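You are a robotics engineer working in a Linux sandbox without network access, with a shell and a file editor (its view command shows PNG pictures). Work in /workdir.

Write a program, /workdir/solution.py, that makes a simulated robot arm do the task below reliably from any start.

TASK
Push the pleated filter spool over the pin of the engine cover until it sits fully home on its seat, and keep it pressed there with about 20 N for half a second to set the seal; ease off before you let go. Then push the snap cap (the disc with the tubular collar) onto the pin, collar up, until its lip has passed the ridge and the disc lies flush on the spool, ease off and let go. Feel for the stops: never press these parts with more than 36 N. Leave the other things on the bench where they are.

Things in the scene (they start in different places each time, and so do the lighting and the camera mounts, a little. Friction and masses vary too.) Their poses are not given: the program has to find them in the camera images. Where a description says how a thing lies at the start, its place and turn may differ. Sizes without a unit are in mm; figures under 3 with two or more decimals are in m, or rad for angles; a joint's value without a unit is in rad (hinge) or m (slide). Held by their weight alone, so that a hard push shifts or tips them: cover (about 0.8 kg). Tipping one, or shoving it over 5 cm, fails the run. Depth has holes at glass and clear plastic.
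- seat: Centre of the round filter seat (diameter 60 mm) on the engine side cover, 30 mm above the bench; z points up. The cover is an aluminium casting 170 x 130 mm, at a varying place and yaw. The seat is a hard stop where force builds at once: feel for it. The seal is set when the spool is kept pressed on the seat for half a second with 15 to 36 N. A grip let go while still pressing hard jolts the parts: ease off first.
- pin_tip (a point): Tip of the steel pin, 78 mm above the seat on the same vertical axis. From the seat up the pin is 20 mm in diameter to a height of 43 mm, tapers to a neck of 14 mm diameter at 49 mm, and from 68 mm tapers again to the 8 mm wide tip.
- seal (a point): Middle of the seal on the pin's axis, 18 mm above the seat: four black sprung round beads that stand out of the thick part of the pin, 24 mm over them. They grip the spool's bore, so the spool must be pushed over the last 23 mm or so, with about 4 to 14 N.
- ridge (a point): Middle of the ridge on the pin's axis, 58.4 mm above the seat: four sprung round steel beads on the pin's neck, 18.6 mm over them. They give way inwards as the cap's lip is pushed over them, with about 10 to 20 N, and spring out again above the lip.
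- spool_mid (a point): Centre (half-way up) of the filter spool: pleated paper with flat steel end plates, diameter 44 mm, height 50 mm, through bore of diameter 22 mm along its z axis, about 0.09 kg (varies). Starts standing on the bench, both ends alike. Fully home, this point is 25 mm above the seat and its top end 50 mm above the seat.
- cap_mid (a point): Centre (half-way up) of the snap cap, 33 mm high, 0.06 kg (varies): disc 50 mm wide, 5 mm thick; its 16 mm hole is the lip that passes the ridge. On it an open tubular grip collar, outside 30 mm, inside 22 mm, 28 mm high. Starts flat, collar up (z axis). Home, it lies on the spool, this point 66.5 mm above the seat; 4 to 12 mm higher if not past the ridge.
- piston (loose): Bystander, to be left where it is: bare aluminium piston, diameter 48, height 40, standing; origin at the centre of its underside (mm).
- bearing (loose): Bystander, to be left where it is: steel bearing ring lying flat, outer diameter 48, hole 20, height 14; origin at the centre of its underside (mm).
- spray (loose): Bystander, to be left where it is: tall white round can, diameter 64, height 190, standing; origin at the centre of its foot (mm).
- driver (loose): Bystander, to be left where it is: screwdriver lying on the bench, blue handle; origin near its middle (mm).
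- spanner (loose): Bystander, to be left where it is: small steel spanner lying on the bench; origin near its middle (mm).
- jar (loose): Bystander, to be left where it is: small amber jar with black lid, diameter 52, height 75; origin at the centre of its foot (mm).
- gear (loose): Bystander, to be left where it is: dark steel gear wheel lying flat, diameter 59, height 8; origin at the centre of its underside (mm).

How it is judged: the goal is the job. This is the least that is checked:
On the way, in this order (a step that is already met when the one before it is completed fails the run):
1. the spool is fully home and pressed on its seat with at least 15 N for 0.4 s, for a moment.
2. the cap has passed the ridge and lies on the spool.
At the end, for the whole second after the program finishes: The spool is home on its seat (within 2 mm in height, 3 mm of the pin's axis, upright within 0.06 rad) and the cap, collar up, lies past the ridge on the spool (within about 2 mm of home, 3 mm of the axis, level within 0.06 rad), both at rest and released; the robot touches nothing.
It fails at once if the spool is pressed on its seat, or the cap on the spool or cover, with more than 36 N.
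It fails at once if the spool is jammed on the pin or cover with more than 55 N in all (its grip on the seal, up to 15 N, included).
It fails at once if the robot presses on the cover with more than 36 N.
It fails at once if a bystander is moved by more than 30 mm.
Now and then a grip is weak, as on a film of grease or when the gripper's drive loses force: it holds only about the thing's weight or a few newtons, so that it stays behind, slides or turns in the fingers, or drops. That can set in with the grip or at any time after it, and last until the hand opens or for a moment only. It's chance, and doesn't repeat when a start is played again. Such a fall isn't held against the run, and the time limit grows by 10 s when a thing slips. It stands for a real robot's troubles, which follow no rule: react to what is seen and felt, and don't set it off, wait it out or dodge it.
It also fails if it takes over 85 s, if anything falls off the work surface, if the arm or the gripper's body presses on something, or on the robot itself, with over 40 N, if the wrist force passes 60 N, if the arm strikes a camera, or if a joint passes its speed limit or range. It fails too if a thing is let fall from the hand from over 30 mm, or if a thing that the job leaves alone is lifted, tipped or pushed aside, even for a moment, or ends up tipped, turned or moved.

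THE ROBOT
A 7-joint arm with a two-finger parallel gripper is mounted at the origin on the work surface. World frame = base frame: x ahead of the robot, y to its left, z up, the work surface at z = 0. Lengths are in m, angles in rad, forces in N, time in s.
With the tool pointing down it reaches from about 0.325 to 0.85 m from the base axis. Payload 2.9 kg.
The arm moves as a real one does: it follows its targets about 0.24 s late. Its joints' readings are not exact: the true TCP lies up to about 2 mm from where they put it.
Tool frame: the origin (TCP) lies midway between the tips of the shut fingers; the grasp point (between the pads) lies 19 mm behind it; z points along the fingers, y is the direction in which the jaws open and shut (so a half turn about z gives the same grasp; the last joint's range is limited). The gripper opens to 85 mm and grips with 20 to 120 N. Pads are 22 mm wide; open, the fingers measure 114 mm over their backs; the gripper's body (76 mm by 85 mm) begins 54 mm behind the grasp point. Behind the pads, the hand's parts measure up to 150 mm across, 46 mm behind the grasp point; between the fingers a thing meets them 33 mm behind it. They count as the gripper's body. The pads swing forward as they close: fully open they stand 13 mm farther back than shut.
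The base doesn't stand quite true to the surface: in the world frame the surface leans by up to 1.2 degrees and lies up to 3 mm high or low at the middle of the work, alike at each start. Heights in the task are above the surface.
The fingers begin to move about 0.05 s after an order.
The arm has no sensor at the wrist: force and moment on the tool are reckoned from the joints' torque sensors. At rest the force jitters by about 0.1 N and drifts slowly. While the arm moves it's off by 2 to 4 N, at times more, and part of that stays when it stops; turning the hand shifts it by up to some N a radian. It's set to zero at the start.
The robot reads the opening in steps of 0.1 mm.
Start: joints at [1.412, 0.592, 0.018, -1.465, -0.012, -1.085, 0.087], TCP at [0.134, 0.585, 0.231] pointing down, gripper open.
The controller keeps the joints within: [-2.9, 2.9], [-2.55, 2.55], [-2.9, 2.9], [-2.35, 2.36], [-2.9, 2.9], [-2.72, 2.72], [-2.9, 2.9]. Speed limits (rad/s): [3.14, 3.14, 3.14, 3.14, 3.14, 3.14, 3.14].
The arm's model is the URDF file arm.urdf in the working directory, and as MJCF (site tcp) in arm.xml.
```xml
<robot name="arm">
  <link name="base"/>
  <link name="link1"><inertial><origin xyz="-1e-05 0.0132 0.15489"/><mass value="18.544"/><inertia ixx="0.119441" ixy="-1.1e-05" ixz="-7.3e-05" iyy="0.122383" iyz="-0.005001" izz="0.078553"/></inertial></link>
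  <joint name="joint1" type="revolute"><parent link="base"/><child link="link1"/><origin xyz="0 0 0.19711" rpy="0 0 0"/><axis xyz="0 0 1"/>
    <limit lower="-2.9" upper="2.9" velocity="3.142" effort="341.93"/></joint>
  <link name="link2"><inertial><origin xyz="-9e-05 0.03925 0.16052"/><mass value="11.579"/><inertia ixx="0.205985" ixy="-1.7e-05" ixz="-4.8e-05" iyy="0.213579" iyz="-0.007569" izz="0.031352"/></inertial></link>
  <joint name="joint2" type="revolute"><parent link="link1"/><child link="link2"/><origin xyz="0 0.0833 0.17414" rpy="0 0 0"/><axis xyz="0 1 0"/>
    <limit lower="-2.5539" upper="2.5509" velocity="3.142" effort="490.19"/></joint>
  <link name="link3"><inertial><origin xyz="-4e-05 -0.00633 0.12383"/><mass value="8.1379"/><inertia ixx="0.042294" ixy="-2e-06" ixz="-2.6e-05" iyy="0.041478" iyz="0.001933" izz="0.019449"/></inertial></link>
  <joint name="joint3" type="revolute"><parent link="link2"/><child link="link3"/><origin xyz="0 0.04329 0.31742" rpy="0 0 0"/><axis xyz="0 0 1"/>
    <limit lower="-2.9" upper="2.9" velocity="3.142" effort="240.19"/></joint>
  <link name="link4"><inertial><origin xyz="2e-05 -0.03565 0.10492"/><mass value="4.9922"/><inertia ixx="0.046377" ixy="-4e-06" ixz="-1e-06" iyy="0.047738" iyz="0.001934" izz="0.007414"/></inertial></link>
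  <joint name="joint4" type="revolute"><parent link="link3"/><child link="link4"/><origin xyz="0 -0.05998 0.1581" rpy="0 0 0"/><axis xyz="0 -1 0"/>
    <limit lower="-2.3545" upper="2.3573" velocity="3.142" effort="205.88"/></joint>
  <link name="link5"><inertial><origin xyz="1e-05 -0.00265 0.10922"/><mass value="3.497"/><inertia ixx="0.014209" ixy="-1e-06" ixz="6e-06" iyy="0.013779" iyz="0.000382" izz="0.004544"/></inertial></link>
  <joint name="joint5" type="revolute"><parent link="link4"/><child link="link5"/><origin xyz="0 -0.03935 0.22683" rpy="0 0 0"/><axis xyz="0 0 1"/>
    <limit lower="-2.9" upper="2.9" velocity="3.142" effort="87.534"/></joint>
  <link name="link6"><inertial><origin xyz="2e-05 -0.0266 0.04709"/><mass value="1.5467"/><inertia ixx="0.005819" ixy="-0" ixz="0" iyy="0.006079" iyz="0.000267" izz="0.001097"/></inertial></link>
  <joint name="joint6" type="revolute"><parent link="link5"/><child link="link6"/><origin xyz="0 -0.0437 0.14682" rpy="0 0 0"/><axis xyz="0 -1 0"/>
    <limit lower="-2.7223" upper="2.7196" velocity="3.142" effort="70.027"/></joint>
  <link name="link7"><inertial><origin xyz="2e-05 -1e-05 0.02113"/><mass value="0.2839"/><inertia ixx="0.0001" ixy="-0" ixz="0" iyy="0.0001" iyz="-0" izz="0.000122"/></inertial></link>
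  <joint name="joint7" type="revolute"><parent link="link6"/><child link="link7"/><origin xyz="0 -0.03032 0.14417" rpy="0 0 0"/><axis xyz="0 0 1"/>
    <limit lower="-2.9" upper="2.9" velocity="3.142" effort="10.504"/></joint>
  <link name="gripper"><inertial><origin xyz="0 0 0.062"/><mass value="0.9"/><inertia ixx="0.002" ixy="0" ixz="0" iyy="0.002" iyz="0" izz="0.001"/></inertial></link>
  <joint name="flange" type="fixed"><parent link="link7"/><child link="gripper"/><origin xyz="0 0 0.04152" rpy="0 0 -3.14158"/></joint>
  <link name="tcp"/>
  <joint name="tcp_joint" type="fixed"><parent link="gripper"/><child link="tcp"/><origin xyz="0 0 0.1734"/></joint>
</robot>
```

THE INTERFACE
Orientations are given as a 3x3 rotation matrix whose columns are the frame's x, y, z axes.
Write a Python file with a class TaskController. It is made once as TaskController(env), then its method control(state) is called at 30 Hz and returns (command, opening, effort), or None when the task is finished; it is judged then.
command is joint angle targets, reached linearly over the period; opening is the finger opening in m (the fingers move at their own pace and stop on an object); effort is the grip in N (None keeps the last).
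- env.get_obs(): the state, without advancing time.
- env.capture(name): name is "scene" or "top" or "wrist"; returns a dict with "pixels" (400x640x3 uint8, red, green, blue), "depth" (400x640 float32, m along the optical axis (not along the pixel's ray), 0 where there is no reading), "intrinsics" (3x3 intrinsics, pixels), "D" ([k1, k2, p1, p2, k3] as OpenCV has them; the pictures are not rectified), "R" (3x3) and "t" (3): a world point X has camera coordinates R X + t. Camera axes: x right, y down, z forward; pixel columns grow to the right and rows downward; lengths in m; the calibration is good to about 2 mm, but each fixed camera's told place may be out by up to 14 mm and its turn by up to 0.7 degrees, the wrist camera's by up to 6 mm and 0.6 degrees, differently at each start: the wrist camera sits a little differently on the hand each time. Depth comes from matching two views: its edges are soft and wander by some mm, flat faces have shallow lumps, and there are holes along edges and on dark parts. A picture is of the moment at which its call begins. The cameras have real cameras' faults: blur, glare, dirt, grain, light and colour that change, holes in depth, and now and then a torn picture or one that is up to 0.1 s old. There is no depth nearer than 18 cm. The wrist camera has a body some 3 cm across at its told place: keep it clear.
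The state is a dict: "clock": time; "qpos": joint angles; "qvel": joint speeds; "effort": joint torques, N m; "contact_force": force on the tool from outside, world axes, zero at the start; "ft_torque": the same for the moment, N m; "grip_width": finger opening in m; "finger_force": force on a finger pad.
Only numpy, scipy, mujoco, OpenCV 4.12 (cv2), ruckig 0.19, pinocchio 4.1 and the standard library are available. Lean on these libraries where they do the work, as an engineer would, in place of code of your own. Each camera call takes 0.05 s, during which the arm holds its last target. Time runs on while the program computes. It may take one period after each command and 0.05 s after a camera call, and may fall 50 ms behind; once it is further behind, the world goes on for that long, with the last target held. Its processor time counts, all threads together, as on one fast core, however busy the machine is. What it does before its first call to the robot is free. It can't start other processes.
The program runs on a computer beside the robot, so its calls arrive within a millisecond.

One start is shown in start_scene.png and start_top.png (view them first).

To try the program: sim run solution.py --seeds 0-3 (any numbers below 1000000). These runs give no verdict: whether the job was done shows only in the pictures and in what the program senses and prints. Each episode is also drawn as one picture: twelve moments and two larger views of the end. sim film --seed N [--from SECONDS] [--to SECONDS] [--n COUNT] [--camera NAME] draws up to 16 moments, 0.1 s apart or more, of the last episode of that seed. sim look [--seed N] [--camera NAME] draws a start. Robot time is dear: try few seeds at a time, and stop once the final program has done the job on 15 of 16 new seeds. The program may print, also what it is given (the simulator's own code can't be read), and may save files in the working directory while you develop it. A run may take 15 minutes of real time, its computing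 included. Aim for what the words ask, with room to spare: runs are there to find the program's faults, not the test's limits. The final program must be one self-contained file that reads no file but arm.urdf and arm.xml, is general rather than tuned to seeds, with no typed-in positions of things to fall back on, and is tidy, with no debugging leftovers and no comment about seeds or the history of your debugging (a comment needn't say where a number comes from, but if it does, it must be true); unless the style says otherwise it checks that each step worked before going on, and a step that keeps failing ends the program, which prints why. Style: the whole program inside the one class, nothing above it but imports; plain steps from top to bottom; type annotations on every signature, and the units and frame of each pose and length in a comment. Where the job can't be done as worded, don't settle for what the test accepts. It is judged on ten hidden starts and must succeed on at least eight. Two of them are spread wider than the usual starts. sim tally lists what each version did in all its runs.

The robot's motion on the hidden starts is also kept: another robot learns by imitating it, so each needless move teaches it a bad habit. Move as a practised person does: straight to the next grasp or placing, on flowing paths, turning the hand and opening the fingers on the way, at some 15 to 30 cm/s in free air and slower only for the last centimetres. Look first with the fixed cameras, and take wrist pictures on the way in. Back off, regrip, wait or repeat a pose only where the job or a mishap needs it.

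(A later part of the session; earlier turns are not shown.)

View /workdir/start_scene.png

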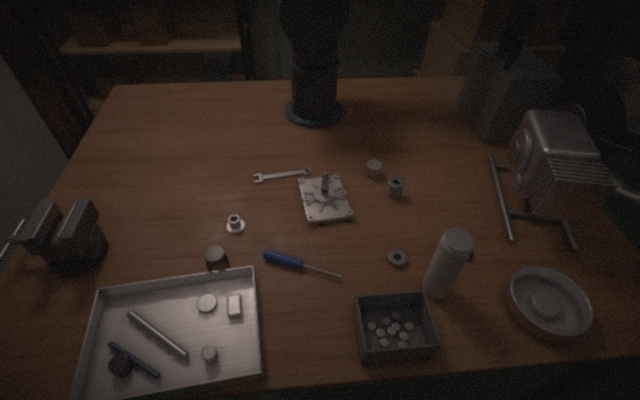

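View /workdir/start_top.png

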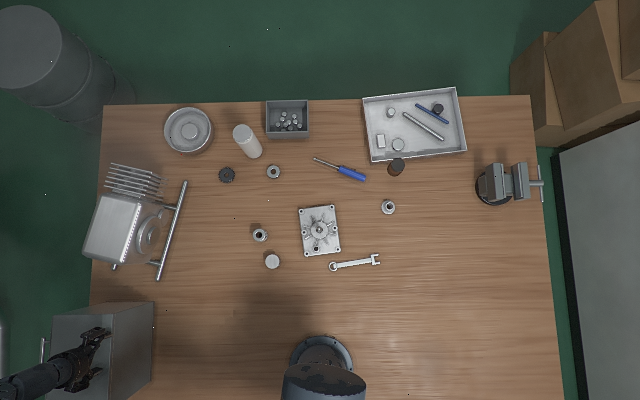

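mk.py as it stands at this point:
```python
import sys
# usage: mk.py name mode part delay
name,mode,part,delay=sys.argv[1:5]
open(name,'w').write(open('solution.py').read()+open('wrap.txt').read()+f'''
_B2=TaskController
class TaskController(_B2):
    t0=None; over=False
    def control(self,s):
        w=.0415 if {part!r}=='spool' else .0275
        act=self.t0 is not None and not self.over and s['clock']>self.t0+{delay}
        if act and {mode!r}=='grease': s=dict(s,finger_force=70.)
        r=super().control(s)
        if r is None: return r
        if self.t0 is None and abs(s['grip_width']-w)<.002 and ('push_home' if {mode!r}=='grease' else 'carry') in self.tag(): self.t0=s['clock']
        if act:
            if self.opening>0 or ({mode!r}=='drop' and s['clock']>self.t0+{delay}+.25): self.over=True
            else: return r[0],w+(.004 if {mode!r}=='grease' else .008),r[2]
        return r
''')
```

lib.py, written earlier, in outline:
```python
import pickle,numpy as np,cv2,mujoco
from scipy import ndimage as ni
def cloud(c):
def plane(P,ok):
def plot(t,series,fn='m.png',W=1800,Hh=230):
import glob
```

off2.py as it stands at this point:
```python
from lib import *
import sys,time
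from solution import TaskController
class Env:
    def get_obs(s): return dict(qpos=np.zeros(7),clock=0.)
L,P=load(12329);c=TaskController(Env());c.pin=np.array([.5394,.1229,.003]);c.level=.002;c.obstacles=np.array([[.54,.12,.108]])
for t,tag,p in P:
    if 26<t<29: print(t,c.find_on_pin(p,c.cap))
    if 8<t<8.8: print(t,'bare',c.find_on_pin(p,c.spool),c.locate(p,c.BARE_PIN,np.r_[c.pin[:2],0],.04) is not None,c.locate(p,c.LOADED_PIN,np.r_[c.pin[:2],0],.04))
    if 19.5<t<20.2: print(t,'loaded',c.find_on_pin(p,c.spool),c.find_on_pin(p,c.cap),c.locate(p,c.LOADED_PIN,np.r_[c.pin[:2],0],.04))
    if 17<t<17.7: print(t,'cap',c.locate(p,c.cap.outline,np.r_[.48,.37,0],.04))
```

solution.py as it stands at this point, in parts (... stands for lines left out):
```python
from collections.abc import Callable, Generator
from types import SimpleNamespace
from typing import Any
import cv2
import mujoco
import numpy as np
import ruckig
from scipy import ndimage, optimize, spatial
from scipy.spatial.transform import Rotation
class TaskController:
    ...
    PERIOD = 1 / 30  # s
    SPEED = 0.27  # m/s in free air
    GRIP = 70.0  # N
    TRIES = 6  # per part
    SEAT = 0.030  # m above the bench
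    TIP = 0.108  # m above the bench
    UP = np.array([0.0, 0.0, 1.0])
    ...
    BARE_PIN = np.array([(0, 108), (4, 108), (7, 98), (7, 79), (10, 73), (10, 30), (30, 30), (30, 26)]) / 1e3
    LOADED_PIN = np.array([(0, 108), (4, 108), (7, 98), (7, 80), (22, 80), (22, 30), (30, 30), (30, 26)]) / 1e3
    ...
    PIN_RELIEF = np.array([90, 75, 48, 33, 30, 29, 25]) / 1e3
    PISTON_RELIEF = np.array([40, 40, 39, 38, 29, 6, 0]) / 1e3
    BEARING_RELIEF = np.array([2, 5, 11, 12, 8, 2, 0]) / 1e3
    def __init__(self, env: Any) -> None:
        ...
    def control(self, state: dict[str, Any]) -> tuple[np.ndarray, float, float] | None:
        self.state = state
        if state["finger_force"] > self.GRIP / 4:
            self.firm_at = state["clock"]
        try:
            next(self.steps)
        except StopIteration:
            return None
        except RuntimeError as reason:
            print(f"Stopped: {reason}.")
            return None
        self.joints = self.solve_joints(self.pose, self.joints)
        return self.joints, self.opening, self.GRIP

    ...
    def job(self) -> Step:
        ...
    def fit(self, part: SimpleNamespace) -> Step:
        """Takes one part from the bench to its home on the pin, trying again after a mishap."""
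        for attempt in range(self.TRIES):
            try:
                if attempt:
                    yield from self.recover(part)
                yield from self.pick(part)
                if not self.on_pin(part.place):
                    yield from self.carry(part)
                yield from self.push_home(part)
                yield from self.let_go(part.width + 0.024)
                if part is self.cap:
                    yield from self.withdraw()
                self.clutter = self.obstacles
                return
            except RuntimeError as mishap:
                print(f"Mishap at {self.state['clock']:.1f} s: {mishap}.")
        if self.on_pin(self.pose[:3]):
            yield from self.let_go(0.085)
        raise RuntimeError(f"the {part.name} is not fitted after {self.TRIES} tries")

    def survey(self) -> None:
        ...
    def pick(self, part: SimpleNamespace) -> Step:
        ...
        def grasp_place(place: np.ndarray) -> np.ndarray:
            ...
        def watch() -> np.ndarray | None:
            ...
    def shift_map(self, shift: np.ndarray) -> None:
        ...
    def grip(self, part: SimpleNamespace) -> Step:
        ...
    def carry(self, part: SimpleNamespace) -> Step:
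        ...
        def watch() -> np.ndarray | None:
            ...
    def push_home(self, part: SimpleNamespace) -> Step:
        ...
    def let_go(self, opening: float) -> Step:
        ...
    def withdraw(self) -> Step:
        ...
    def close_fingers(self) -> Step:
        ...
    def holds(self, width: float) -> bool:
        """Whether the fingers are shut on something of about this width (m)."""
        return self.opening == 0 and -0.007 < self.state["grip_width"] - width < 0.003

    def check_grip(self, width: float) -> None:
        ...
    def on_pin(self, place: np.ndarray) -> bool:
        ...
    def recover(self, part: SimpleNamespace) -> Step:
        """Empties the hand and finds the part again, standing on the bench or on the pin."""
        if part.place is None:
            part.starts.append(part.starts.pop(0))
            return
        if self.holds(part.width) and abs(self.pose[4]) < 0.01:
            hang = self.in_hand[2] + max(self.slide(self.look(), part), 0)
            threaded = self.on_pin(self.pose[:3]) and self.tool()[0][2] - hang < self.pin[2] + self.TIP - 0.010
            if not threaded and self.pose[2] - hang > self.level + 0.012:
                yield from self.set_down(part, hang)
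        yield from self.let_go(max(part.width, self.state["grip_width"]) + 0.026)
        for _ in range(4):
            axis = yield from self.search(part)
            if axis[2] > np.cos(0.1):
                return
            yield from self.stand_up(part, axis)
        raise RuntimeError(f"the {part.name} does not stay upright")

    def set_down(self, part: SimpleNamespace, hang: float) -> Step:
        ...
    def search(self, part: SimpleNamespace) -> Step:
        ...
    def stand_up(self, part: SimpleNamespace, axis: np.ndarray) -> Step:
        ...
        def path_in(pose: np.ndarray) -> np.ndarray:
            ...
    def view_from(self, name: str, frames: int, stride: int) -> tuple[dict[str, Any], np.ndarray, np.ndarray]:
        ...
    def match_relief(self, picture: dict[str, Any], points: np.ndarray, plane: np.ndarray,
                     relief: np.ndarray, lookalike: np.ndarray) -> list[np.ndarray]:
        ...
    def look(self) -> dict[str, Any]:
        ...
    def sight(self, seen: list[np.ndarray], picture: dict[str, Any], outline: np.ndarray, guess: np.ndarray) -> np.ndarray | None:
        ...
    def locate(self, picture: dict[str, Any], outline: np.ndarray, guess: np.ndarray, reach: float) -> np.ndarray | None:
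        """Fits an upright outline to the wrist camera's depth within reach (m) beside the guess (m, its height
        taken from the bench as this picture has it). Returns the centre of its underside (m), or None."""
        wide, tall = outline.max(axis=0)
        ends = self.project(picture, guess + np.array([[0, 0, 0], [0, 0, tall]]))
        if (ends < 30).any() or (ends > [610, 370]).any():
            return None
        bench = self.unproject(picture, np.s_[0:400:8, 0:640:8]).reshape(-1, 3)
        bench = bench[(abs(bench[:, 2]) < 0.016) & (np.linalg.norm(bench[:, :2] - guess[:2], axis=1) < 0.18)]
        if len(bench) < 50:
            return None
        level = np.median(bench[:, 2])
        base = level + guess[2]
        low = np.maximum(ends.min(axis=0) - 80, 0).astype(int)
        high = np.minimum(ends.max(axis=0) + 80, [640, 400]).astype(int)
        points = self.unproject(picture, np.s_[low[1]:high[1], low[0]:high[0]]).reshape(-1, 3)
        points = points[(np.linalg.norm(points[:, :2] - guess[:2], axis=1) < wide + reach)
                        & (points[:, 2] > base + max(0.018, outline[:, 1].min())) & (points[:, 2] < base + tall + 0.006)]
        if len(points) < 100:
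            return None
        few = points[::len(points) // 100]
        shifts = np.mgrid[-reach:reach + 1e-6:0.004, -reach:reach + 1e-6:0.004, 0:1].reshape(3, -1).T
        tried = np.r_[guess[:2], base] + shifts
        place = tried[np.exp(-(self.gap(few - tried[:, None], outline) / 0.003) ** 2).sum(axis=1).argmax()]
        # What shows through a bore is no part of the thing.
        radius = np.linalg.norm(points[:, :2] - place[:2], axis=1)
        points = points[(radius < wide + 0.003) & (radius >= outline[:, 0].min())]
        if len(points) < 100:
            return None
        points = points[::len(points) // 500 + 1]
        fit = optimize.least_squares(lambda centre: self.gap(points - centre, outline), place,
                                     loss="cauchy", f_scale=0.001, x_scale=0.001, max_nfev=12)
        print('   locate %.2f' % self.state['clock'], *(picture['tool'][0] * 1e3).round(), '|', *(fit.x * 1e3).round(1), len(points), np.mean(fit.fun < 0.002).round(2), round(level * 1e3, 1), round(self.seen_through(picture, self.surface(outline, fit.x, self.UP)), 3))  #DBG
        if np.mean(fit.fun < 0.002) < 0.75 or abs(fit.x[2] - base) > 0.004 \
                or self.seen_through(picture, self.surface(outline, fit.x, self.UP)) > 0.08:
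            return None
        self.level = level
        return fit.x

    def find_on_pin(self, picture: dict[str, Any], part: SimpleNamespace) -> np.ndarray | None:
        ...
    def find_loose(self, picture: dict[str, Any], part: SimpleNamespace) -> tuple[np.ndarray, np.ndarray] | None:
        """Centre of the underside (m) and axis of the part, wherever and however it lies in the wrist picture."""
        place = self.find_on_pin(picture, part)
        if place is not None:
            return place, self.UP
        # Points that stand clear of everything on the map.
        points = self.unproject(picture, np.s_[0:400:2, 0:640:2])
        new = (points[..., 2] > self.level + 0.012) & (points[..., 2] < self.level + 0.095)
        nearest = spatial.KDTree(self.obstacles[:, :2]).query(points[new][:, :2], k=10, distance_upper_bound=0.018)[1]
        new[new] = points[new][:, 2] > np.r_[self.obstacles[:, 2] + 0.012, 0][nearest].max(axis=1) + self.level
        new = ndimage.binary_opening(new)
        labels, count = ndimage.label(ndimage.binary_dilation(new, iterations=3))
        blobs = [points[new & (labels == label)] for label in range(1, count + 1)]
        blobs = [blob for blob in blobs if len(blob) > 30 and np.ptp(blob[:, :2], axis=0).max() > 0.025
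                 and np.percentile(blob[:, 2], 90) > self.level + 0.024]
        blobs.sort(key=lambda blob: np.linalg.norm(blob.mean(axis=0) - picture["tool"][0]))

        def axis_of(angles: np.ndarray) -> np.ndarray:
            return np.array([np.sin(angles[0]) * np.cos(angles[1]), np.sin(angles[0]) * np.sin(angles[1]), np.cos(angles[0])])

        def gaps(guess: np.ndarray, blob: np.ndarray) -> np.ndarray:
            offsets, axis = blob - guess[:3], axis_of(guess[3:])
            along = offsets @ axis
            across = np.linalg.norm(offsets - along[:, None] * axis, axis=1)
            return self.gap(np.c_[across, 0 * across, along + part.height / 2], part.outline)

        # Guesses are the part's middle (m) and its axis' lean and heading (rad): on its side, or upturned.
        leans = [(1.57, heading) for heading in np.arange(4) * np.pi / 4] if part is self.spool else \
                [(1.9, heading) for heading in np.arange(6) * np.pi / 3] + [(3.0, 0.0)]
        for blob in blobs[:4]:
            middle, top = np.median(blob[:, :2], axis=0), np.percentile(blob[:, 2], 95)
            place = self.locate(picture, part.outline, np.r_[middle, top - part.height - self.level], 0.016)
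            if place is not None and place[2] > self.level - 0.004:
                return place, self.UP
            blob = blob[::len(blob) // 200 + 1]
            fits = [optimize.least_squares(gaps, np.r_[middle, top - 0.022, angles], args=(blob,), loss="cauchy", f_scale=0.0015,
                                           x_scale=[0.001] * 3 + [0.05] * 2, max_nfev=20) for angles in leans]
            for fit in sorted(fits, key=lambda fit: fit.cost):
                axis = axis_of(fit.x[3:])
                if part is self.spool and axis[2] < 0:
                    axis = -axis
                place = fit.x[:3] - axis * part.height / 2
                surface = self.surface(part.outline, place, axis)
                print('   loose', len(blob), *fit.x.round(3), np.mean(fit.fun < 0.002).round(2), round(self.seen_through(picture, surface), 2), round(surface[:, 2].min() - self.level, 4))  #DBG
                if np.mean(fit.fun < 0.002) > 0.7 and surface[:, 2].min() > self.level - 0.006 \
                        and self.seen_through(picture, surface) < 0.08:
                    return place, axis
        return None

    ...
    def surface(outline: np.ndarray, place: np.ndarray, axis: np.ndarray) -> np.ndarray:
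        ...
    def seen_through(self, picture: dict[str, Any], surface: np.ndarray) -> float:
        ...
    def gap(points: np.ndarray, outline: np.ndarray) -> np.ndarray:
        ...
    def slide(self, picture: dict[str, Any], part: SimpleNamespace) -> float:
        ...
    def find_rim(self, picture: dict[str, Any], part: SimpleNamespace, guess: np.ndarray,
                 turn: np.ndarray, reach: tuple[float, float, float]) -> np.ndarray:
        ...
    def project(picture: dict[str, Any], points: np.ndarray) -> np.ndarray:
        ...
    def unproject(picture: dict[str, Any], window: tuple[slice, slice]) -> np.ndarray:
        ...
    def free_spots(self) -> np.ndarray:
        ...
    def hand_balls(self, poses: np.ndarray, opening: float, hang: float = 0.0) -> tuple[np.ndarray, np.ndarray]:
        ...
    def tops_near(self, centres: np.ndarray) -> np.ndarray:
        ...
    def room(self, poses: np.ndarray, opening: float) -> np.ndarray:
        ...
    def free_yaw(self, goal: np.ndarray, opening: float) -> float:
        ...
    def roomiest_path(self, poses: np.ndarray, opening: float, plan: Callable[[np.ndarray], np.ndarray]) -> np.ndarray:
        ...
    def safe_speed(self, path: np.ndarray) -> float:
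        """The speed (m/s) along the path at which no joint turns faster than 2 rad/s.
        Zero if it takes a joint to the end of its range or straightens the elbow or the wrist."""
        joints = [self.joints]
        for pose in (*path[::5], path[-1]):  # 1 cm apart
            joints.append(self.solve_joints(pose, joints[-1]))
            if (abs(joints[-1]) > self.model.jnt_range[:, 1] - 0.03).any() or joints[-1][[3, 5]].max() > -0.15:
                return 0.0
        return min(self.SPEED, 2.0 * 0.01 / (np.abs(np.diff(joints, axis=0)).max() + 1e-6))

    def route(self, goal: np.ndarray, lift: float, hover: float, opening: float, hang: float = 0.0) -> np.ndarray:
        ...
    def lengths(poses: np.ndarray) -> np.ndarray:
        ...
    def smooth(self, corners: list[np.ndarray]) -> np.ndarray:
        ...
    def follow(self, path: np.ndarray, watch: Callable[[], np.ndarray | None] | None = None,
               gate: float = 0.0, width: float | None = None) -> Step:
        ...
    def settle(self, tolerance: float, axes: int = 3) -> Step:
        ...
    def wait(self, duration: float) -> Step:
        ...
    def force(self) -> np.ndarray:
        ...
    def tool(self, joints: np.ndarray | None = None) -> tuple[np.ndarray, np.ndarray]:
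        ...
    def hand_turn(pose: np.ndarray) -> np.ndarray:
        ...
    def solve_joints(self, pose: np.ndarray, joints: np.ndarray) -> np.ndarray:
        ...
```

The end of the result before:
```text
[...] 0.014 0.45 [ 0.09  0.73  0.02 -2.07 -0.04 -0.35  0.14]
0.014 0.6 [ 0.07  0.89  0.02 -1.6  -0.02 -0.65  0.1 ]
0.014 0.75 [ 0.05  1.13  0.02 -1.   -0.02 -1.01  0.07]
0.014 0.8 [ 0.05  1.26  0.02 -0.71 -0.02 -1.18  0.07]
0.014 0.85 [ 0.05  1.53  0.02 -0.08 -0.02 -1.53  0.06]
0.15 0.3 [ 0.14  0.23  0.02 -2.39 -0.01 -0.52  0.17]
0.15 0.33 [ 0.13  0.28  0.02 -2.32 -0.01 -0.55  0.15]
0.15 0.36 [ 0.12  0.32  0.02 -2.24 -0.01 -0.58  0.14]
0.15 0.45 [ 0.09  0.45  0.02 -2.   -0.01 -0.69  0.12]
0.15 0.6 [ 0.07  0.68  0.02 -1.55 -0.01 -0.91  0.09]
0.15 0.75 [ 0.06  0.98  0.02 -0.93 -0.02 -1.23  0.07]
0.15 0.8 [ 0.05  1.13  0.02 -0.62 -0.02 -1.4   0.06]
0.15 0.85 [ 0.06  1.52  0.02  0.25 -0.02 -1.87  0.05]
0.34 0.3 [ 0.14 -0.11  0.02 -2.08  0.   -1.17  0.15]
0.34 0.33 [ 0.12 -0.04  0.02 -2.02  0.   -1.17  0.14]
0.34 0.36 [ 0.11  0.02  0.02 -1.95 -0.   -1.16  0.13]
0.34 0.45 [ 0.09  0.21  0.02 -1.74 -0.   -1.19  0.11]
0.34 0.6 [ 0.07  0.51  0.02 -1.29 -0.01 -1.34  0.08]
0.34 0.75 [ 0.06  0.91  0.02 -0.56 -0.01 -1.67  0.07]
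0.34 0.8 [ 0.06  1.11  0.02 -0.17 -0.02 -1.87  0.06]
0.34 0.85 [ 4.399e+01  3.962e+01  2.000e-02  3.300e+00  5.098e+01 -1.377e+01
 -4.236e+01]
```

```bash
cd /workdir; sed -i 's/joints\[-1\]\[\[3, 5\]\].max() > -0.15/joints[-1][[3, 5]].max() > -0.1/; s/jnt_range\[:, 1\] - 0.03/jnt_range[:, 1] - 0.01/' solution.py; rm -rf data/run_2[89]* data/run_1232*; python mk.py dA.py drop spool 1.0; python mk.py dB.py drop cap 1.25
(sim run dA.py --seeds 14,18;  sim run dB.py --seeds 19-21) > out.txt; grep -v "^ *\(relief\|room\|locate\|loose\) " out.txt
```

```text
seed 14: ran (39.59 s, 0.26 s of it while the program computed)
  peaks (forces smoothed over 0.04 s; joint_speed as a share of its limit): {'wrist_N': 24.99, 'joint_speed': 0.6}
  printed:
    Seen from above: pin [ 0.472 -0.08 ], spool [0.424 0.344], cap [ 0.572 -0.194].
    /workdir/data/run_12976
    The spool is gripped, 41.1 mm wide, at [-0.4  1.7 25.4] mm in the hand.
    Mishap at 5.3 s: the part is not in the fingers, which are 49 mm apart.
    The spool is found at [0.484 0.148 0.018], leaning 90 degrees.
    The spool is found at [ 0.459  0.106 -0.001], leaning 0 degrees.
    The spool is gripped, 41.3 mm wide, at [-0.3  1.  25.3] mm in the hand.
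    The spool is pressed with 24.1 N (drag 4.9 N), +0.3 mm from its expected stop.
    The cap is gripped, 27.5 mm wide, at [-0.2  1.5 15.7] mm in the hand.
    The cap is pressed with 18.3 N (drag 0.0 N), +0.1 mm from its expected stop.
    The cap is seen +0.3 mm from its home.
    Done after 38.2 s.
seed 18: ran (44.38 s, 0.2 s of it while the program computed)
  peaks (forces smoothed over 0.04 s; joint_speed as a share of its limit): {'wrist_N': 26.33, 'joint_speed': 0.61}
  printed:
    Seen from above: pin [0.574 0.076], spool [0.464 0.32 ], cap [ 0.388 -0.348].
    /workdir/data/run_12977
    The spool is gripped, 41.1 mm wide, at [-0.2  1.5 22.3] mm in the hand.
       slide 5.18 3.7
    Mishap at 5.6 s: the part is not in the fingers, which are 49 mm apart.
    The spool is found at [0.486 0.164 0.026], leaning 90 degrees.
    The spool is found at [0.499 0.197 0.005], leaning 0 degrees.
    The spool is gripped, 41.4 mm wide, at [-0.6  2.5 22. ] mm in the hand.
    Mishap at 18.4 s: the grip has gone slack.
    The spool is found at [0.497 0.199 0.005], leaning 0 degrees.
    The spool is gripped, 41.0 mm wide, at [-0.3  1.3 22.2] mm in the hand.
    The spool is pressed with 24.3 N (drag 3.5 N), +0.8 mm from its expected stop.
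    The cap is gripped, 27.5 mm wide, at [-0.8  1.2 11.1] mm in the hand.
       slide 39.20 -1.0
       slide 39.52 -1.2
       slide 39.83 -1.0
       slide 40.15 -1.0
    The cap is pressed with 18.6 N (drag 0.0 N), +0.9 mm from its expected stop.
    The cap is seen +0.4 mm from its home.
    Done after 43.0 s.
seed 14 drawn, picture: /workdir/pics/film_28_14.png
seed 18 drawn, picture: /workdir/pics/film_28_18.png
2 run
seed 19: ran (31.63 s, 0.23 s of it while the program computed)
  peaks (forces smoothed over 0.04 s; joint_speed as a share of its limit): {'wrist_N': 23.37, 'joint_speed': 0.17}
  printed:
    Seen from above: pin [0.534 0.068], spool [0.482 0.366], cap [ 0.482 -0.294].
    /workdir/data/run_23487
    The spool is gripped, 41.6 mm wide, at [-0.1 -2.5 24.2] mm in the hand.
    The spool is pressed with 24.5 N (drag 4.5 N), +0.5 mm from its expected stop.
    The cap is gripped, 27.5 mm wide, at [-0.1 -2.5 15. ] mm in the hand.
    Mishap at 18.3 s: the part is not in the fingers, which are 33 mm apart.
    The cap is found at [ 0.522 -0.137  0.001], leaning 0 degrees.
    The cap is gripped, 27.0 mm wide, at [-0.7 -2.  14.4] mm in the hand.
    The cap is pressed with 18.6 N (drag 0.0 N), -0.0 mm from its expected stop.
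    The cap is seen -0.3 mm from its home.
    Done after 30.3 s.
seed 20: ran (49.44 s, 1.52 s of it while the program computed)
  peaks (forces smoothed over 0.04 s; joint_speed as a share of its limit): {'wrist_N': 24.02, 'joint_speed': 0.61}
  printed:
    Seen from above: pin [0.494 0.018], spool [0.548 0.144], cap [ 0.446 -0.192].
    /workdir/data/run_23489
    The spool is gripped, 41.1 mm wide, at [-0.5  0.5 23.3] mm in the hand.
    The spool is pressed with 24.4 N (drag 4.6 N), +0.2 mm from its expected stop.
    The cap is gripped, 27.3 mm wide, at [-0.2  0.3 15.6] mm in the hand.
    Mishap at 17.9 s: the part is not in the fingers, which are 33 mm apart.
       slide 17.88 -25.0
    The cap is found at [0.506 0.026 0.083], leaning 178 degrees.
    Mishap at 25.0 s: the part is not in the fingers, which are 38 mm apart.
    The cap is found at [ 0.447 -0.073  0.028], leaning 112 degrees.
    The cap is found at [ 0.446 -0.121  0.001], leaning 0 degrees.
    The cap is gripped, 26.8 mm wide, at [-0.8 -0.6 15.3] mm in the hand.
    The cap is pressed with 18.5 N (drag 0.0 N), +0.7 mm from its expected stop.
    The cap is seen +0.8 mm from its home.
    Done after 48.1 s.
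seed 21: ran (33.57 s, 0.39 s of it while the program computed)
  peaks (forces smoothed over 0.04 s; joint_speed as a share of its limit): {'wrist_N': 23.69, 'joint_speed': 0.29}
  printed:
    Seen from above: pin [ 0.5   -0.098], spool [0.452 0.22 ], cap [ 0.648 -0.174].
    /workdir/data/run_23488
    The spool is gripped, 41.3 mm wide, at [-0.6  1.3 25.6] mm in the hand.
       slide 10.48 -1.0
       slide 11.75 -1.0
    The spool is pressed with 23.8 N (drag 4.1 N), +0.7 mm from its expected stop.
    The cap is gripped, 27.1 mm wide, at [-0.5  0.5 15.6] mm in the hand.
    Mishap at 17.8 s: the part is not in the fingers, which are 35 mm apart.
    The cap is found at [ 0.647 -0.215 -0.001], leaning 0 degrees.
    The cap is gripped, 27.4 mm wide, at [-0.9  1.3 14.8] mm in the hand.
    The cap is pressed with 18.4 N (drag 0.0 N), +0.4 mm from its expected stop.
    The cap is seen +0.5 mm from its home.
    Done after 32.2 s.
seed 19 drawn, picture: /workdir/pics/film_31_19.png
seed 20 drawn, picture: /workdir/pics/film_31_20.png
seed 21 drawn, picture: /workdir/pics/film_31_21.png
3 run
```

```bash
cd /workdir; sim film --seed 20 --from 16.8 --to 26.5 --n 16 --camera wrist; sed -n '/seed 20/,/seed 21/p' out.txt | grep -v relief | sed -n '22,60p'
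```

```text
picture: /workdir/pics/part_2_20.png
       locate 14.53 494.0 -31.0 133.0 | 448.9 -181.0 0.3 367 0.96 -0.1 0.0
       locate 14.72 480.0 -72.0 130.0 | 448.5 -180.7 -0.1 345 0.98 -0.2 0.0
       locate 14.90 473.0 -115.0 129.0 | 448.2 -180.4 0.3 310 0.97 -0.2 0.0
       locate 15.08 463.0 -159.0 119.0 | 450.7 -182.3 0.5 282 0.95 -0.2 0.11
       locate 15.27 456.0 -178.0 82.0 | 451.2 -182.7 0.7 417 0.94 -0.2 0.151
    The cap is gripped, 27.3 mm wide, at [-0.2  0.3 15.6] mm in the hand.
       room [20, 20, 20, 20, 20, 20, 20, 20, 20, 20, 20, 20, 20, 20, 20, 20, 20, 20, 20, 20, 20]
       locate 17.28 461.0 -127.0 93.0 | 500.2 28.0 2.0 440 0.93 1.0 0.0
       locate 17.47 468.0 -88.0 111.0 | 500.4 27.7 2.1 459 0.92 1.3 0.0
    Mishap at 17.9 s: the part is not in the fingers, which are 33 mm apart.
       slide 17.88 -25.0
       room [20, 20, 20, 20, 20, 20, 20, 20, 20, 20, 20, 20, 20, 20, 20, 20, 20, 20, 20, 20, 20]
       locate 21.53 499.0 -121.0 176.0 | 444.1 -93.4 16.0 355 0.63 0.5 0.395
       loose 105 0.438 -0.088 0.026 1.897 4.091 0.94 0.12 0.0046
       loose 105 0.442 -0.084 0.025 2.448 1.173 0.65 0.25 0.0016
       loose 105 0.44 -0.083 0.025 2.118 1.95 0.66 0.21 0.0029
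       loose 105 0.441 -0.087 0.025 2.004 -0.095 0.62 0.13 0.0041
       loose 105 0.436 -0.087 0.027 1.752 2.667 0.61 0.27 0.0029
       loose 105 0.44 -0.084 0.026 2.774 0.633 0.64 0.27 0.0043
       loose 105 0.441 -0.085 0.026 2.154 5.743 0.53 0.24 0.0045
       locate 21.53 499.0 -121.0 176.0 | 504.1 22.1 50.2 395 0.56 1.3 0.07
       loose 83 0.51 0.025 0.066 3.189 -2.598 0.99 0.1 0.0477
       loose 83 0.508 0.031 0.066 3.09 0.39 0.98 0.05 0.0476
       locate 21.82 499.0 -120.0 179.0 | 441.7 -78.0 14.9 303 0.63 0.5 0.408
       loose 192 0.44 -0.085 0.025 1.915 4.251 0.91 0.27 0.0042
       loose 192 0.438 -0.084 0.025 2.552 1.531 0.62 0.24 0.0021
       loose 192 0.442 -0.083 0.025 2.401 0.903 0.63 0.32 0.002
       loose 192 0.441 -0.083 0.028 1.906 5.832 0.59 0.32 0.0069
       loose 192 0.438 -0.083 0.025 2.141 2.065 0.62 0.24 0.0033
       loose 192 0.438 -0.081 0.028 1.623 2.783 0.61 0.33 0.0022
       loose 192 0.442 -0.086 0.025 1.885 0.009 0.59 0.22 0.0034
       locate 21.82 499.0 -120.0 179.0 | 502.7 21.0 50.2 378 0.55 1.4 0.086
       loose 61 0.51 0.025 0.066 3.11 1.458 1.0 0.12 0.0482
       loose 61 0.511 0.031 0.066 3.11 6.457 1.0 0.15 0.048
       loose 61 0.51 0.021 0.072 1.768 1.446 1.0 0.22 0.0486
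       loose 61 0.511 0.025 0.067 2.881 -1.546 0.92 0.11 0.0457
       loose 61 0.51 0.008 0.068 1.735 3.176 0.93 0.57 0.0434
       loose 61 0.509 0.019 0.057 1.94 2.771 0.89 0.32 0.0369
       loose 61 0.508 0.022 0.058 1.8 2.587 0.92 0.25 0.0352
```

View /workdir/pics/part_2_20.png

```bash
cd /workdir; sed -n '/seed 20/,/seed 21/p' out.txt | grep -v relief | sed -n '61,130p' | grep -v "loose.* 0\.[3-9][0-9]* 0.0[0-9]*$"; python - <<'E'
from lib import *
L,P=load(23489);ims=[]
for t in (14.9,15.08,15.27,21.53,21.82,22.2):
    tt,_,p=min(P,key=lambda x:abs(x[0]-t));Q=cloud(p);h=cv2.applyColorMap(np.clip((Q[...,2]+.005)/.06*255,0,255).astype(np.uint8),cv2.COLORMAP_TURBO);h[p['depth']==0]=0
    k=np.s_[100:300,240:440] if t<20 else np.s_[100:300,170:370]
    ims.append(cv2.resize(np.vstack([p['pixels'][k][...,::-1],h[k]]),None,fx=1.6,fy=1.6,interpolation=0))
cv2.imwrite('m.png',np.hstack(ims))
E
```

View /workdir/m.png

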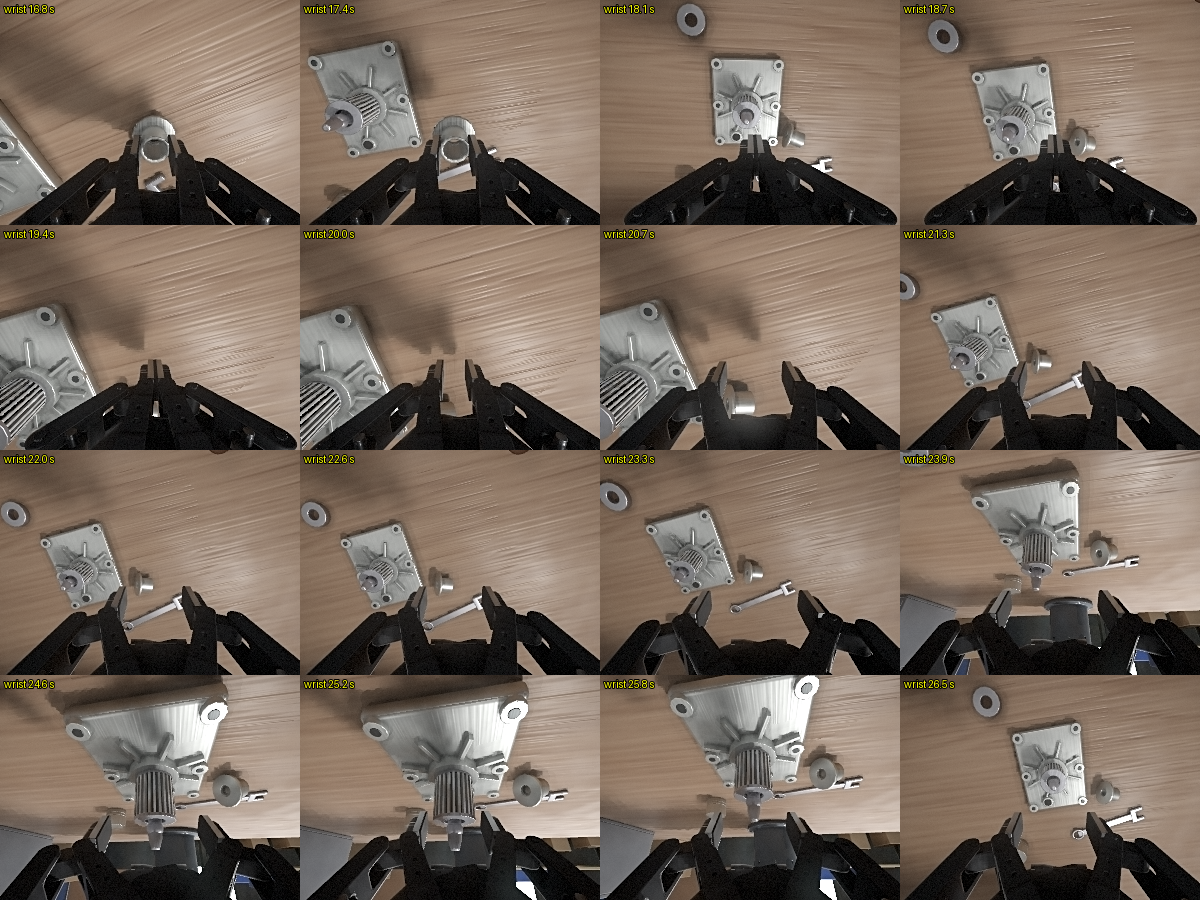

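```text
       locate 22.13 500.0 -120.0 180.0 | 440.4 -81.3 14.8 339 0.63 0.6 0.319
       loose 101 0.439 -0.087 0.025 1.845 4.135 0.93 0.11 0.003
       loose 101 0.441 -0.083 0.025 2.518 1.278 0.65 0.24 0.0019
       loose 101 0.44 -0.082 0.025 2.148 2.022 0.7 0.23 0.0026
       loose 101 0.436 -0.088 0.027 1.121 1.108 0.64 0.09 -0.0034
       loose 101 0.436 -0.083 0.028 1.671 2.527 0.58 0.24 0.0026
       loose 101 0.442 -0.086 0.024 1.907 -0.094 0.59 0.14 0.0031
       loose 101 0.441 -0.085 0.029 2.058 5.787 0.53 0.27 0.0073
       locate 22.13 500.0 -120.0 180.0 | 503.8 22.0 50.2 367 0.55 1.4 0.099
       loose 75 0.506 0.026 0.066 3.168 -1.768 0.97 0.04 0.048
       locate 22.43 500.0 -120.0 180.0 | 444.0 -76.0 15.9 341 0.57 0.6 0.46
       loose 183 0.436 -0.086 0.026 1.873 4.111 0.92 0.14 0.0045
       loose 183 0.439 -0.087 0.024 2.072 4.336 0.91 0.19 0.0028
       loose 183 0.44 -0.085 0.026 1.944 4.264 0.89 0.27 0.0052
       loose 183 0.442 -0.085 0.025 1.893 -0.004 0.57 0.16 0.0033
       locate 22.43 500.0 -120.0 180.0 | 502.8 21.1 50.1 374 0.56 1.4 0.079
       loose 60 0.506 0.026 0.067 3.183 -1.176 1.0 0.06 0.0482
    The cap is found at [0.506 0.026 0.083], leaning 178 degrees.
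    Mishap at 25.0 s: the part is not in the fingers, which are 38 mm apart.
       locate 26.54 498.0 28.0 179.0 | 501.2 26.6 49.8 418 0.4 1.2 0.038
       loose 110 0.505 0.022 0.066 3.107 3.324 0.97 0.09 0.0479
       loose 110 0.504 0.021 0.071 3.179 0.736 0.94 0.1 0.053
       loose 110 0.502 0.02 0.069 2.986 5.541 0.89 0.09 0.049
       loose 110 0.51 0.023 0.07 2.897 -0.373 0.91 0.14 0.0496
       loose 110 0.511 0.029 0.071 1.765 2.161 0.88 0.28 0.0479
       locate 26.54 498.0 28.0 179.0 | 438.1 -86.2 15.3 485 0.64 0.5 0.198
       loose 134 0.439 -0.084 0.023 1.907 4.296 0.87 0.05 0.0018
       locate 26.88 499.0 26.0 181.0 | 502.6 26.6 49.8 384 0.43 1.2 0.049
       loose 86 0.506 0.023 0.066 3.162 5.697 0.98 0.09 0.0478
       loose 86 0.51 0.023 0.071 3.127 -0.092 0.95 0.17 0.053
       loose 86 0.507 0.027 0.081 2.123 1.654 0.98 0.27 0.0588
       loose 86 0.508 0.022 0.072 1.363 4.22 0.93 0.15 0.0433
       locate 26.88 499.0 26.0 181.0 | 437.4 -86.6 27.3 261 0.74 0.4 0.525
       loose 135 0.438 -0.087 0.025 1.932 4.452 0.9 0.05 0.0044
       locate 27.16 500.0 26.0 180.0 | 501.1 26.5 49.6 398 0.43 1.3 0.049
       loose 98 0.506 0.023 0.074 2.936 4.108 0.98 0.17 0.054
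       loose 98 0.505 0.021 0.07 3.391 0.837 0.91 0.09 0.0491
       loose 98 0.512 0.027 0.068 2.781 0.352 0.88 0.17 0.0462
       locate 27.16 500.0 26.0 180.0 | 437.4 -86.7 29.1 271 0.69 0.4 0.574
       loose 137 0.438 -0.086 0.023 1.996 4.151 0.87 0.04 0.0018
       locate 27.48 500.0 26.0 180.0 | 501.1 27.3 49.8 399 0.44 1.2 0.046
       loose 85 0.511 0.025 0.071 1.78 1.559 0.93 0.24 0.0481
       loose 85 0.51 0.024 0.072 3.034 5.39 0.98 0.18 0.0532
       loose 85 0.513 0.026 0.069 3.316 1.981 0.93 0.25 0.0487
       loose 85 0.506 0.031 0.08 2.124 2.342 0.88 0.25 0.0578
       locate 27.48 500.0 26.0 180.0 | 439.8 -86.9 14.8 490 0.63 0.5 0.175
       loose 133 0.44 -0.084 0.023 1.9 4.3 0.93 0.05 0.002
       locate 27.78 500.0 26.0 180.0 | 501.5 26.8 49.8 410 0.42 1.2 0.049
       loose 94 0.508 0.023 0.072 1.819 1.329 0.95 0.2 0.0498
       loose 94 0.51 0.023 0.069 2.847 5.761 0.93 0.13 0.0475
       loose 94 0.507 0.025 0.077 2.356 4.377 0.94 0.18 0.0543
       loose 94 0.513 0.023 0.066 2.633 -0.02 0.86 0.22 0.043
       loose 94 0.501 0.018 0.077 0.913 3.654 0.85 0.19 0.047
```

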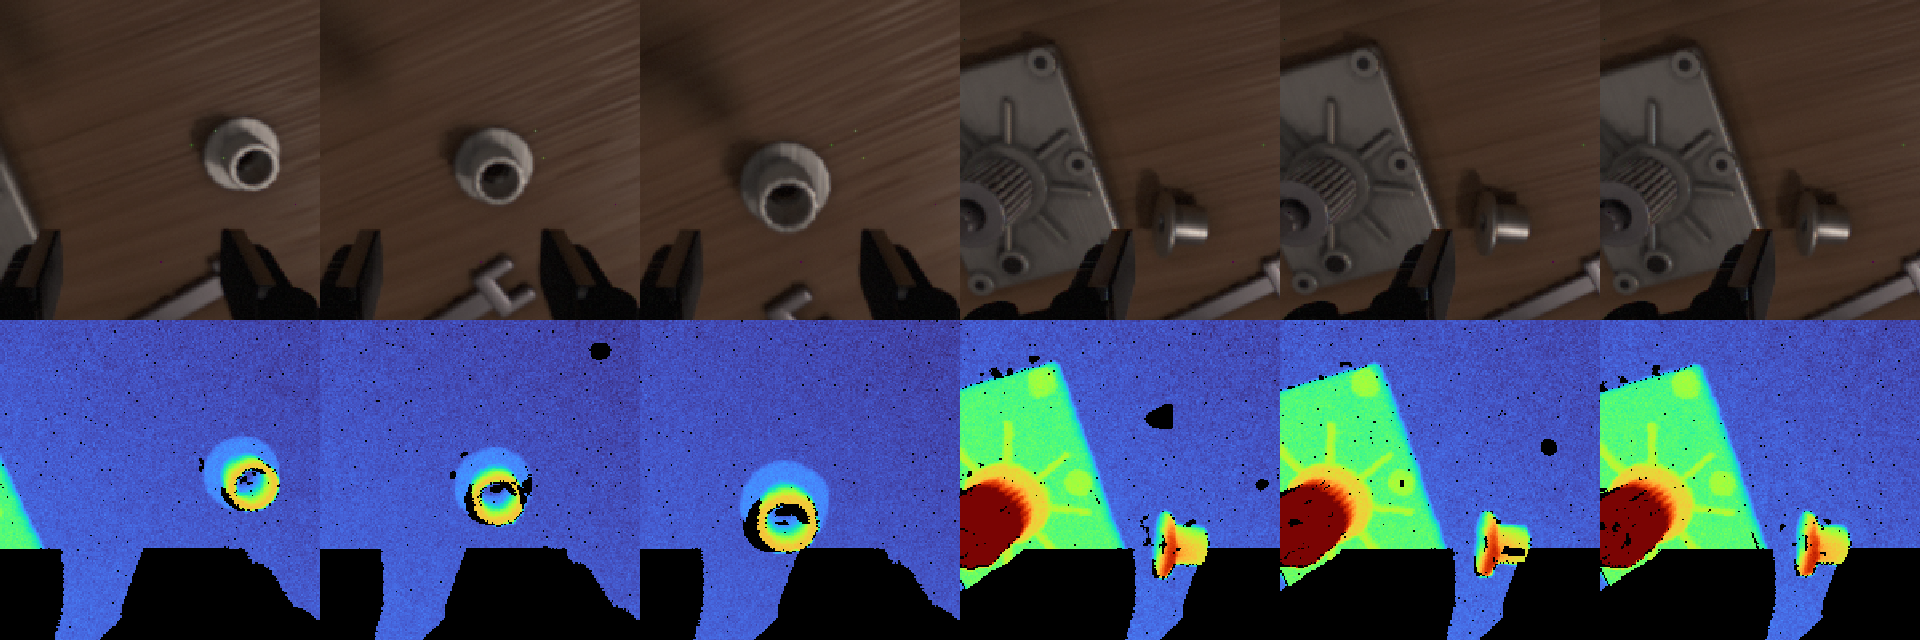

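```bash
cd /workdir; cat > e6.py <<'E'
exec(open('ed.py').read())
R('''                self.clutter = self.obstacles
                return''','''                fitted = self.surface(part.outline, self.pin * [1, 1, 0] + part.home * self.UP, self.UP)
                self.clutter = np.vstack([self.obstacles, fitted[fitted[:, 2] > part.home + part.height - 0.001][::3]])
                return''')
R('''        return self.opening == 0 and -0.007 < self.state["grip_width"] - width < 0.003''','''        return self.opening == 0 and -0.007 < self.state["grip_width"] - width < 0.002''')
R('''        if self.holds(part.width) and abs(self.pose[4]) < 0.01:''','''        if self.holds(part.width) and self.state["finger_force"] > 0.3 and abs(self.pose[4]) < 0.01:''')
between('''        few = points[::len(points) // 100]''','''        # What shows through''','''        few = points[::len(points) // 100]
        place = np.r_[guess[:2], base]
        for span, step, blur in ((reach, 0.004, 0.003), (0.006, 0.001, 0.0015)):
            tried = place + np.mgrid[-span:span + 1e-6:step, -span:span + 1e-6:step, 0:1].reshape(3, -1).T
            place = tried[np.exp(-(self.gap(few - tried[:, None], outline) / blur) ** 2).sum(axis=1).argmax()]
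''')
between('''            blob = blob[::len(blob) // 200 + 1]''','''        return None

    @staticmethod
    def surface''','''            blob = blob[::len(blob) // 150 + 1]
            rough = min((fit_to(blob, np.r_[middle, top - 0.022, angles]) for angles in leans), key=lambda fit: fit.cost).x
            # Again with all the points on it, as the map may have hidden some.
            blob = points[(np.linalg.norm(points - rough[:3], axis=-1) < 0.036) & (points[..., 2] > self.level + 0.006)]
            fit = fit_to(blob[gaps(rough, blob) < 0.007], rough)
            axis = axis_of(fit.x[3:])
            if part is self.spool and axis[2] < 0:
                axis = -axis
            place = fit.x[:3] - axis * part.height / 2
            surface = self.surface(part.outline, place, axis)
            print('   loose', len(fit.fun), *fit.x.round(3), np.mean(gaps(fit.x, blob) < 0.002).round(2), round(self.seen_through(picture, surface), 2), round(surface[:, 2].min() - self.level, 4))  #DBG
            if np.mean(gaps(fit.x, blob) < 0.002) > 0.6 and surface[:, 2].min() > self.level - 0.006 \\
                    and self.seen_through(picture, surface) < 0.12:
                return place, axis
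''')
R('''        # Guesses are the part's middle''','''        def fit_to(blob: np.ndarray, guess: np.ndarray) -> optimize.OptimizeResult:
            return optimize.least_squares(gaps, guess, args=(blob,), loss="cauchy", f_scale=0.0015,
                                          x_scale=[0.001] * 3 + [0.05] * 2, max_nfev=25)

        # Guesses are the part's middle''')
save()
E
python e6.py; cat > off2.py <<'E'
from lib import *
import sys,time
from solution import TaskController
class Env:
    def get_obs(s): return dict(qpos=np.zeros(7),clock=0.)
L,P=load(23489);c=TaskController(Env());c.pin=np.array([.5003,.0278,.001]);c.level=.001
p=min(P,key=lambda x:abs(x[0]-14.35))[2]
Q=np.vstack([c.unproject(p,np.s_[0:400:3,0:640:3]).reshape(-1,3) for t,_,p in P if 17<t<17.5]);c.obstacles=Q[(Q[:,2]>.012)&(Q[:,2]<.11)]
c.obstacles=c.obstacles[np.argsort(-c.obstacles[:,2])];c.obstacles=c.obstacles[np.unique(np.round(c.obstacles[:,:2]/.01)@[1000,1],return_index=True)[1]]
for t,tag,p in P:
    if 14.4<t<15.3: t0=time.process_time();c.locate(p,c.cap.outline,np.r_[.452,-.183,0],.04);print(time.process_time()-t0)
    if 21.4<t<22.5 or 26.4<t<29: t0=time.process_time();print(t,c.find_loose(p,c.cap),time.process_time()-t0)
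E
python off2.py
```

```text
   locate 0.00 494.0 -31.0 133.0 | 448.9 -181.0 0.3 369 0.96 -0.1 0.0
0.029169290000000014
   locate 0.00 480.0 -72.0 130.0 | 448.4 -180.7 0.3 345 0.99 -0.2 0.0
0.022240629999999983
   locate 0.00 473.0 -115.0 129.0 | 448.2 -180.4 0.4 311 0.97 -0.2 0.0
0.019836120000000124
   locate 0.00 463.0 -159.0 119.0 | 447.8 -180.2 0.4 282 1.0 -0.2 0.0
0.019347449999999933
   locate 0.00 456.0 -178.0 82.0 | 448.1 -180.2 0.6 417 0.99 -0.2 0.0
0.01894048000000015
   locate 0.00 499.0 -121.0 176.0 | 444.2 -93.2 16.0 303 0.66 0.5 0.393
   loose 230 0.437 -0.087 0.026 1.907 4.093 0.9 0.13 0.0066
21.5333 None 0.11384861000000002
   locate 0.00 499.0 -120.0 179.0 | 444.2 -74.2 15.3 317 0.62 0.5 0.479
   loose 217 0.44 -0.085 0.025 1.909 4.256 0.87 0.27 0.0054
21.825 None 0.10114105000000007
   locate 0.00 500.0 -120.0 180.0 | 444.6 -94.1 15.7 329 0.64 0.6 0.411
   loose 226 0.439 -0.087 0.025 1.838 4.127 0.87 0.11 0.0042
22.1333 (array([ 0.4475, -0.0742,  0.0292]), array([-0.5326, -0.8041, -0.2642])) 0.10301677999999992
   locate 0.00 500.0 -120.0 180.0 | 444.0 -73.8 15.4 302 0.59 0.6 0.513
   loose 211 0.439 -0.087 0.024 2.056 4.332 0.84 0.18 0.0039
22.4333 None 0.09428966999999999
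   locate 0.00 498.0 28.0 179.0 | 511.1 73.7 -5.6 353 0.46 2.3 0.014
   loose 217 0.494 0.08 0.014 1.969 3.225 0.43 0.14 -0.0049
   locate 0.00 498.0 28.0 179.0 | 436.8 -85.6 15.4 435 0.62 0.5 0.191
   loose 313 0.439 -0.087 0.021 1.91 4.142 0.85 0.03 0.0021
26.5417 (array([ 0.4471, -0.0738,  0.0269]), array([-0.5089, -0.7938, -0.333 ])) 0.20356837999999988
   locate 0.00 499.0 26.0 181.0 | 513.5 69.5 15.3 483 0.79 2.3 0.405
   loose 228 0.5 0.077 0.012 1.643 2.107 0.48 0.06 -0.0119
   locate 0.00 499.0 26.0 181.0 | 437.4 -85.9 14.2 437 0.64 0.4 0.187
   loose 309 0.439 -0.089 0.024 1.904 4.284 0.94 0.09 0.0046
26.875 (array([ 0.4451, -0.0752,  0.0296]), array([-0.3928, -0.8595, -0.3272])) 0.20197979899999985
   locate 0.00 500.0 26.0 180.0 | 511.2 73.3 -6.1 339 0.45 2.4 0.008
   loose 212 0.491 0.075 0.035 1.63 5.578 0.44 0.66 0.0107
   locate 0.00 500.0 26.0 180.0 | 438.5 -86.6 14.2 479 0.63 0.4 0.182
   loose 309 0.438 -0.086 0.022 1.994 4.149 0.83 0.04 0.0027
27.1583 (array([ 0.4464, -0.0732,  0.0289]), array([-0.4871, -0.7707, -0.4109])) 0.20058482
   locate 0.00 500.0 26.0 180.0 | 511.9 69.2 20.4 492 0.91 2.3 0.499
   loose 212 0.493 0.078 0.013 1.882 3.137 0.44 0.11 -0.0067
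   locate 0.00 500.0 26.0 180.0 | 441.4 -87.5 15.3 421 0.63 0.5 0.229
   loose 300 0.439 -0.088 0.025 2.05 4.352 0.86 0.12 0.0055
27.475 (array([ 0.4446, -0.0743,  0.0329]), array([-0.3129, -0.8304, -0.461 ])) 0.19501557000000025
   locate 0.00 500.0 26.0 180.0 | 512.4 73.7 -6.3 341 0.47 2.3 0.0
   loose 203 0.491 0.081 0.013 1.917 3.258 0.47 0.15 -0.006
   locate 0.00 500.0 26.0 180.0 | 435.1 -84.7 14.6 446 0.64 0.5 0.185
   loose 308 0.438 -0.087 0.021 1.926 4.152 0.85 0.03 0.002
27.7833 (array([ 0.4465, -0.0734,  0.0269]), array([-0.4985, -0.7942, -0.3474])) 0.21590454000000037
   locate 0.00 500.0 26.0 180.0 | 512.4 69.3 20.4 491 0.9 2.3 0.511
   loose 217 0.499 0.073 0.011 1.653 4.815 0.42 0.02 -0.0125
   locate 0.00 500.0 26.0 180.0 | 437.2 -87.4 33.8 448 0.88 0.5 0.673
   loose 303 0.437 -0.087 0.021 1.9 4.298 0.93 0.0 0.0011
28.1083 (array([ 0.4429, -0.073 ,  0.0261]), array([-0.381 , -0.8662, -0.3232])) 0.20656940000000024
```

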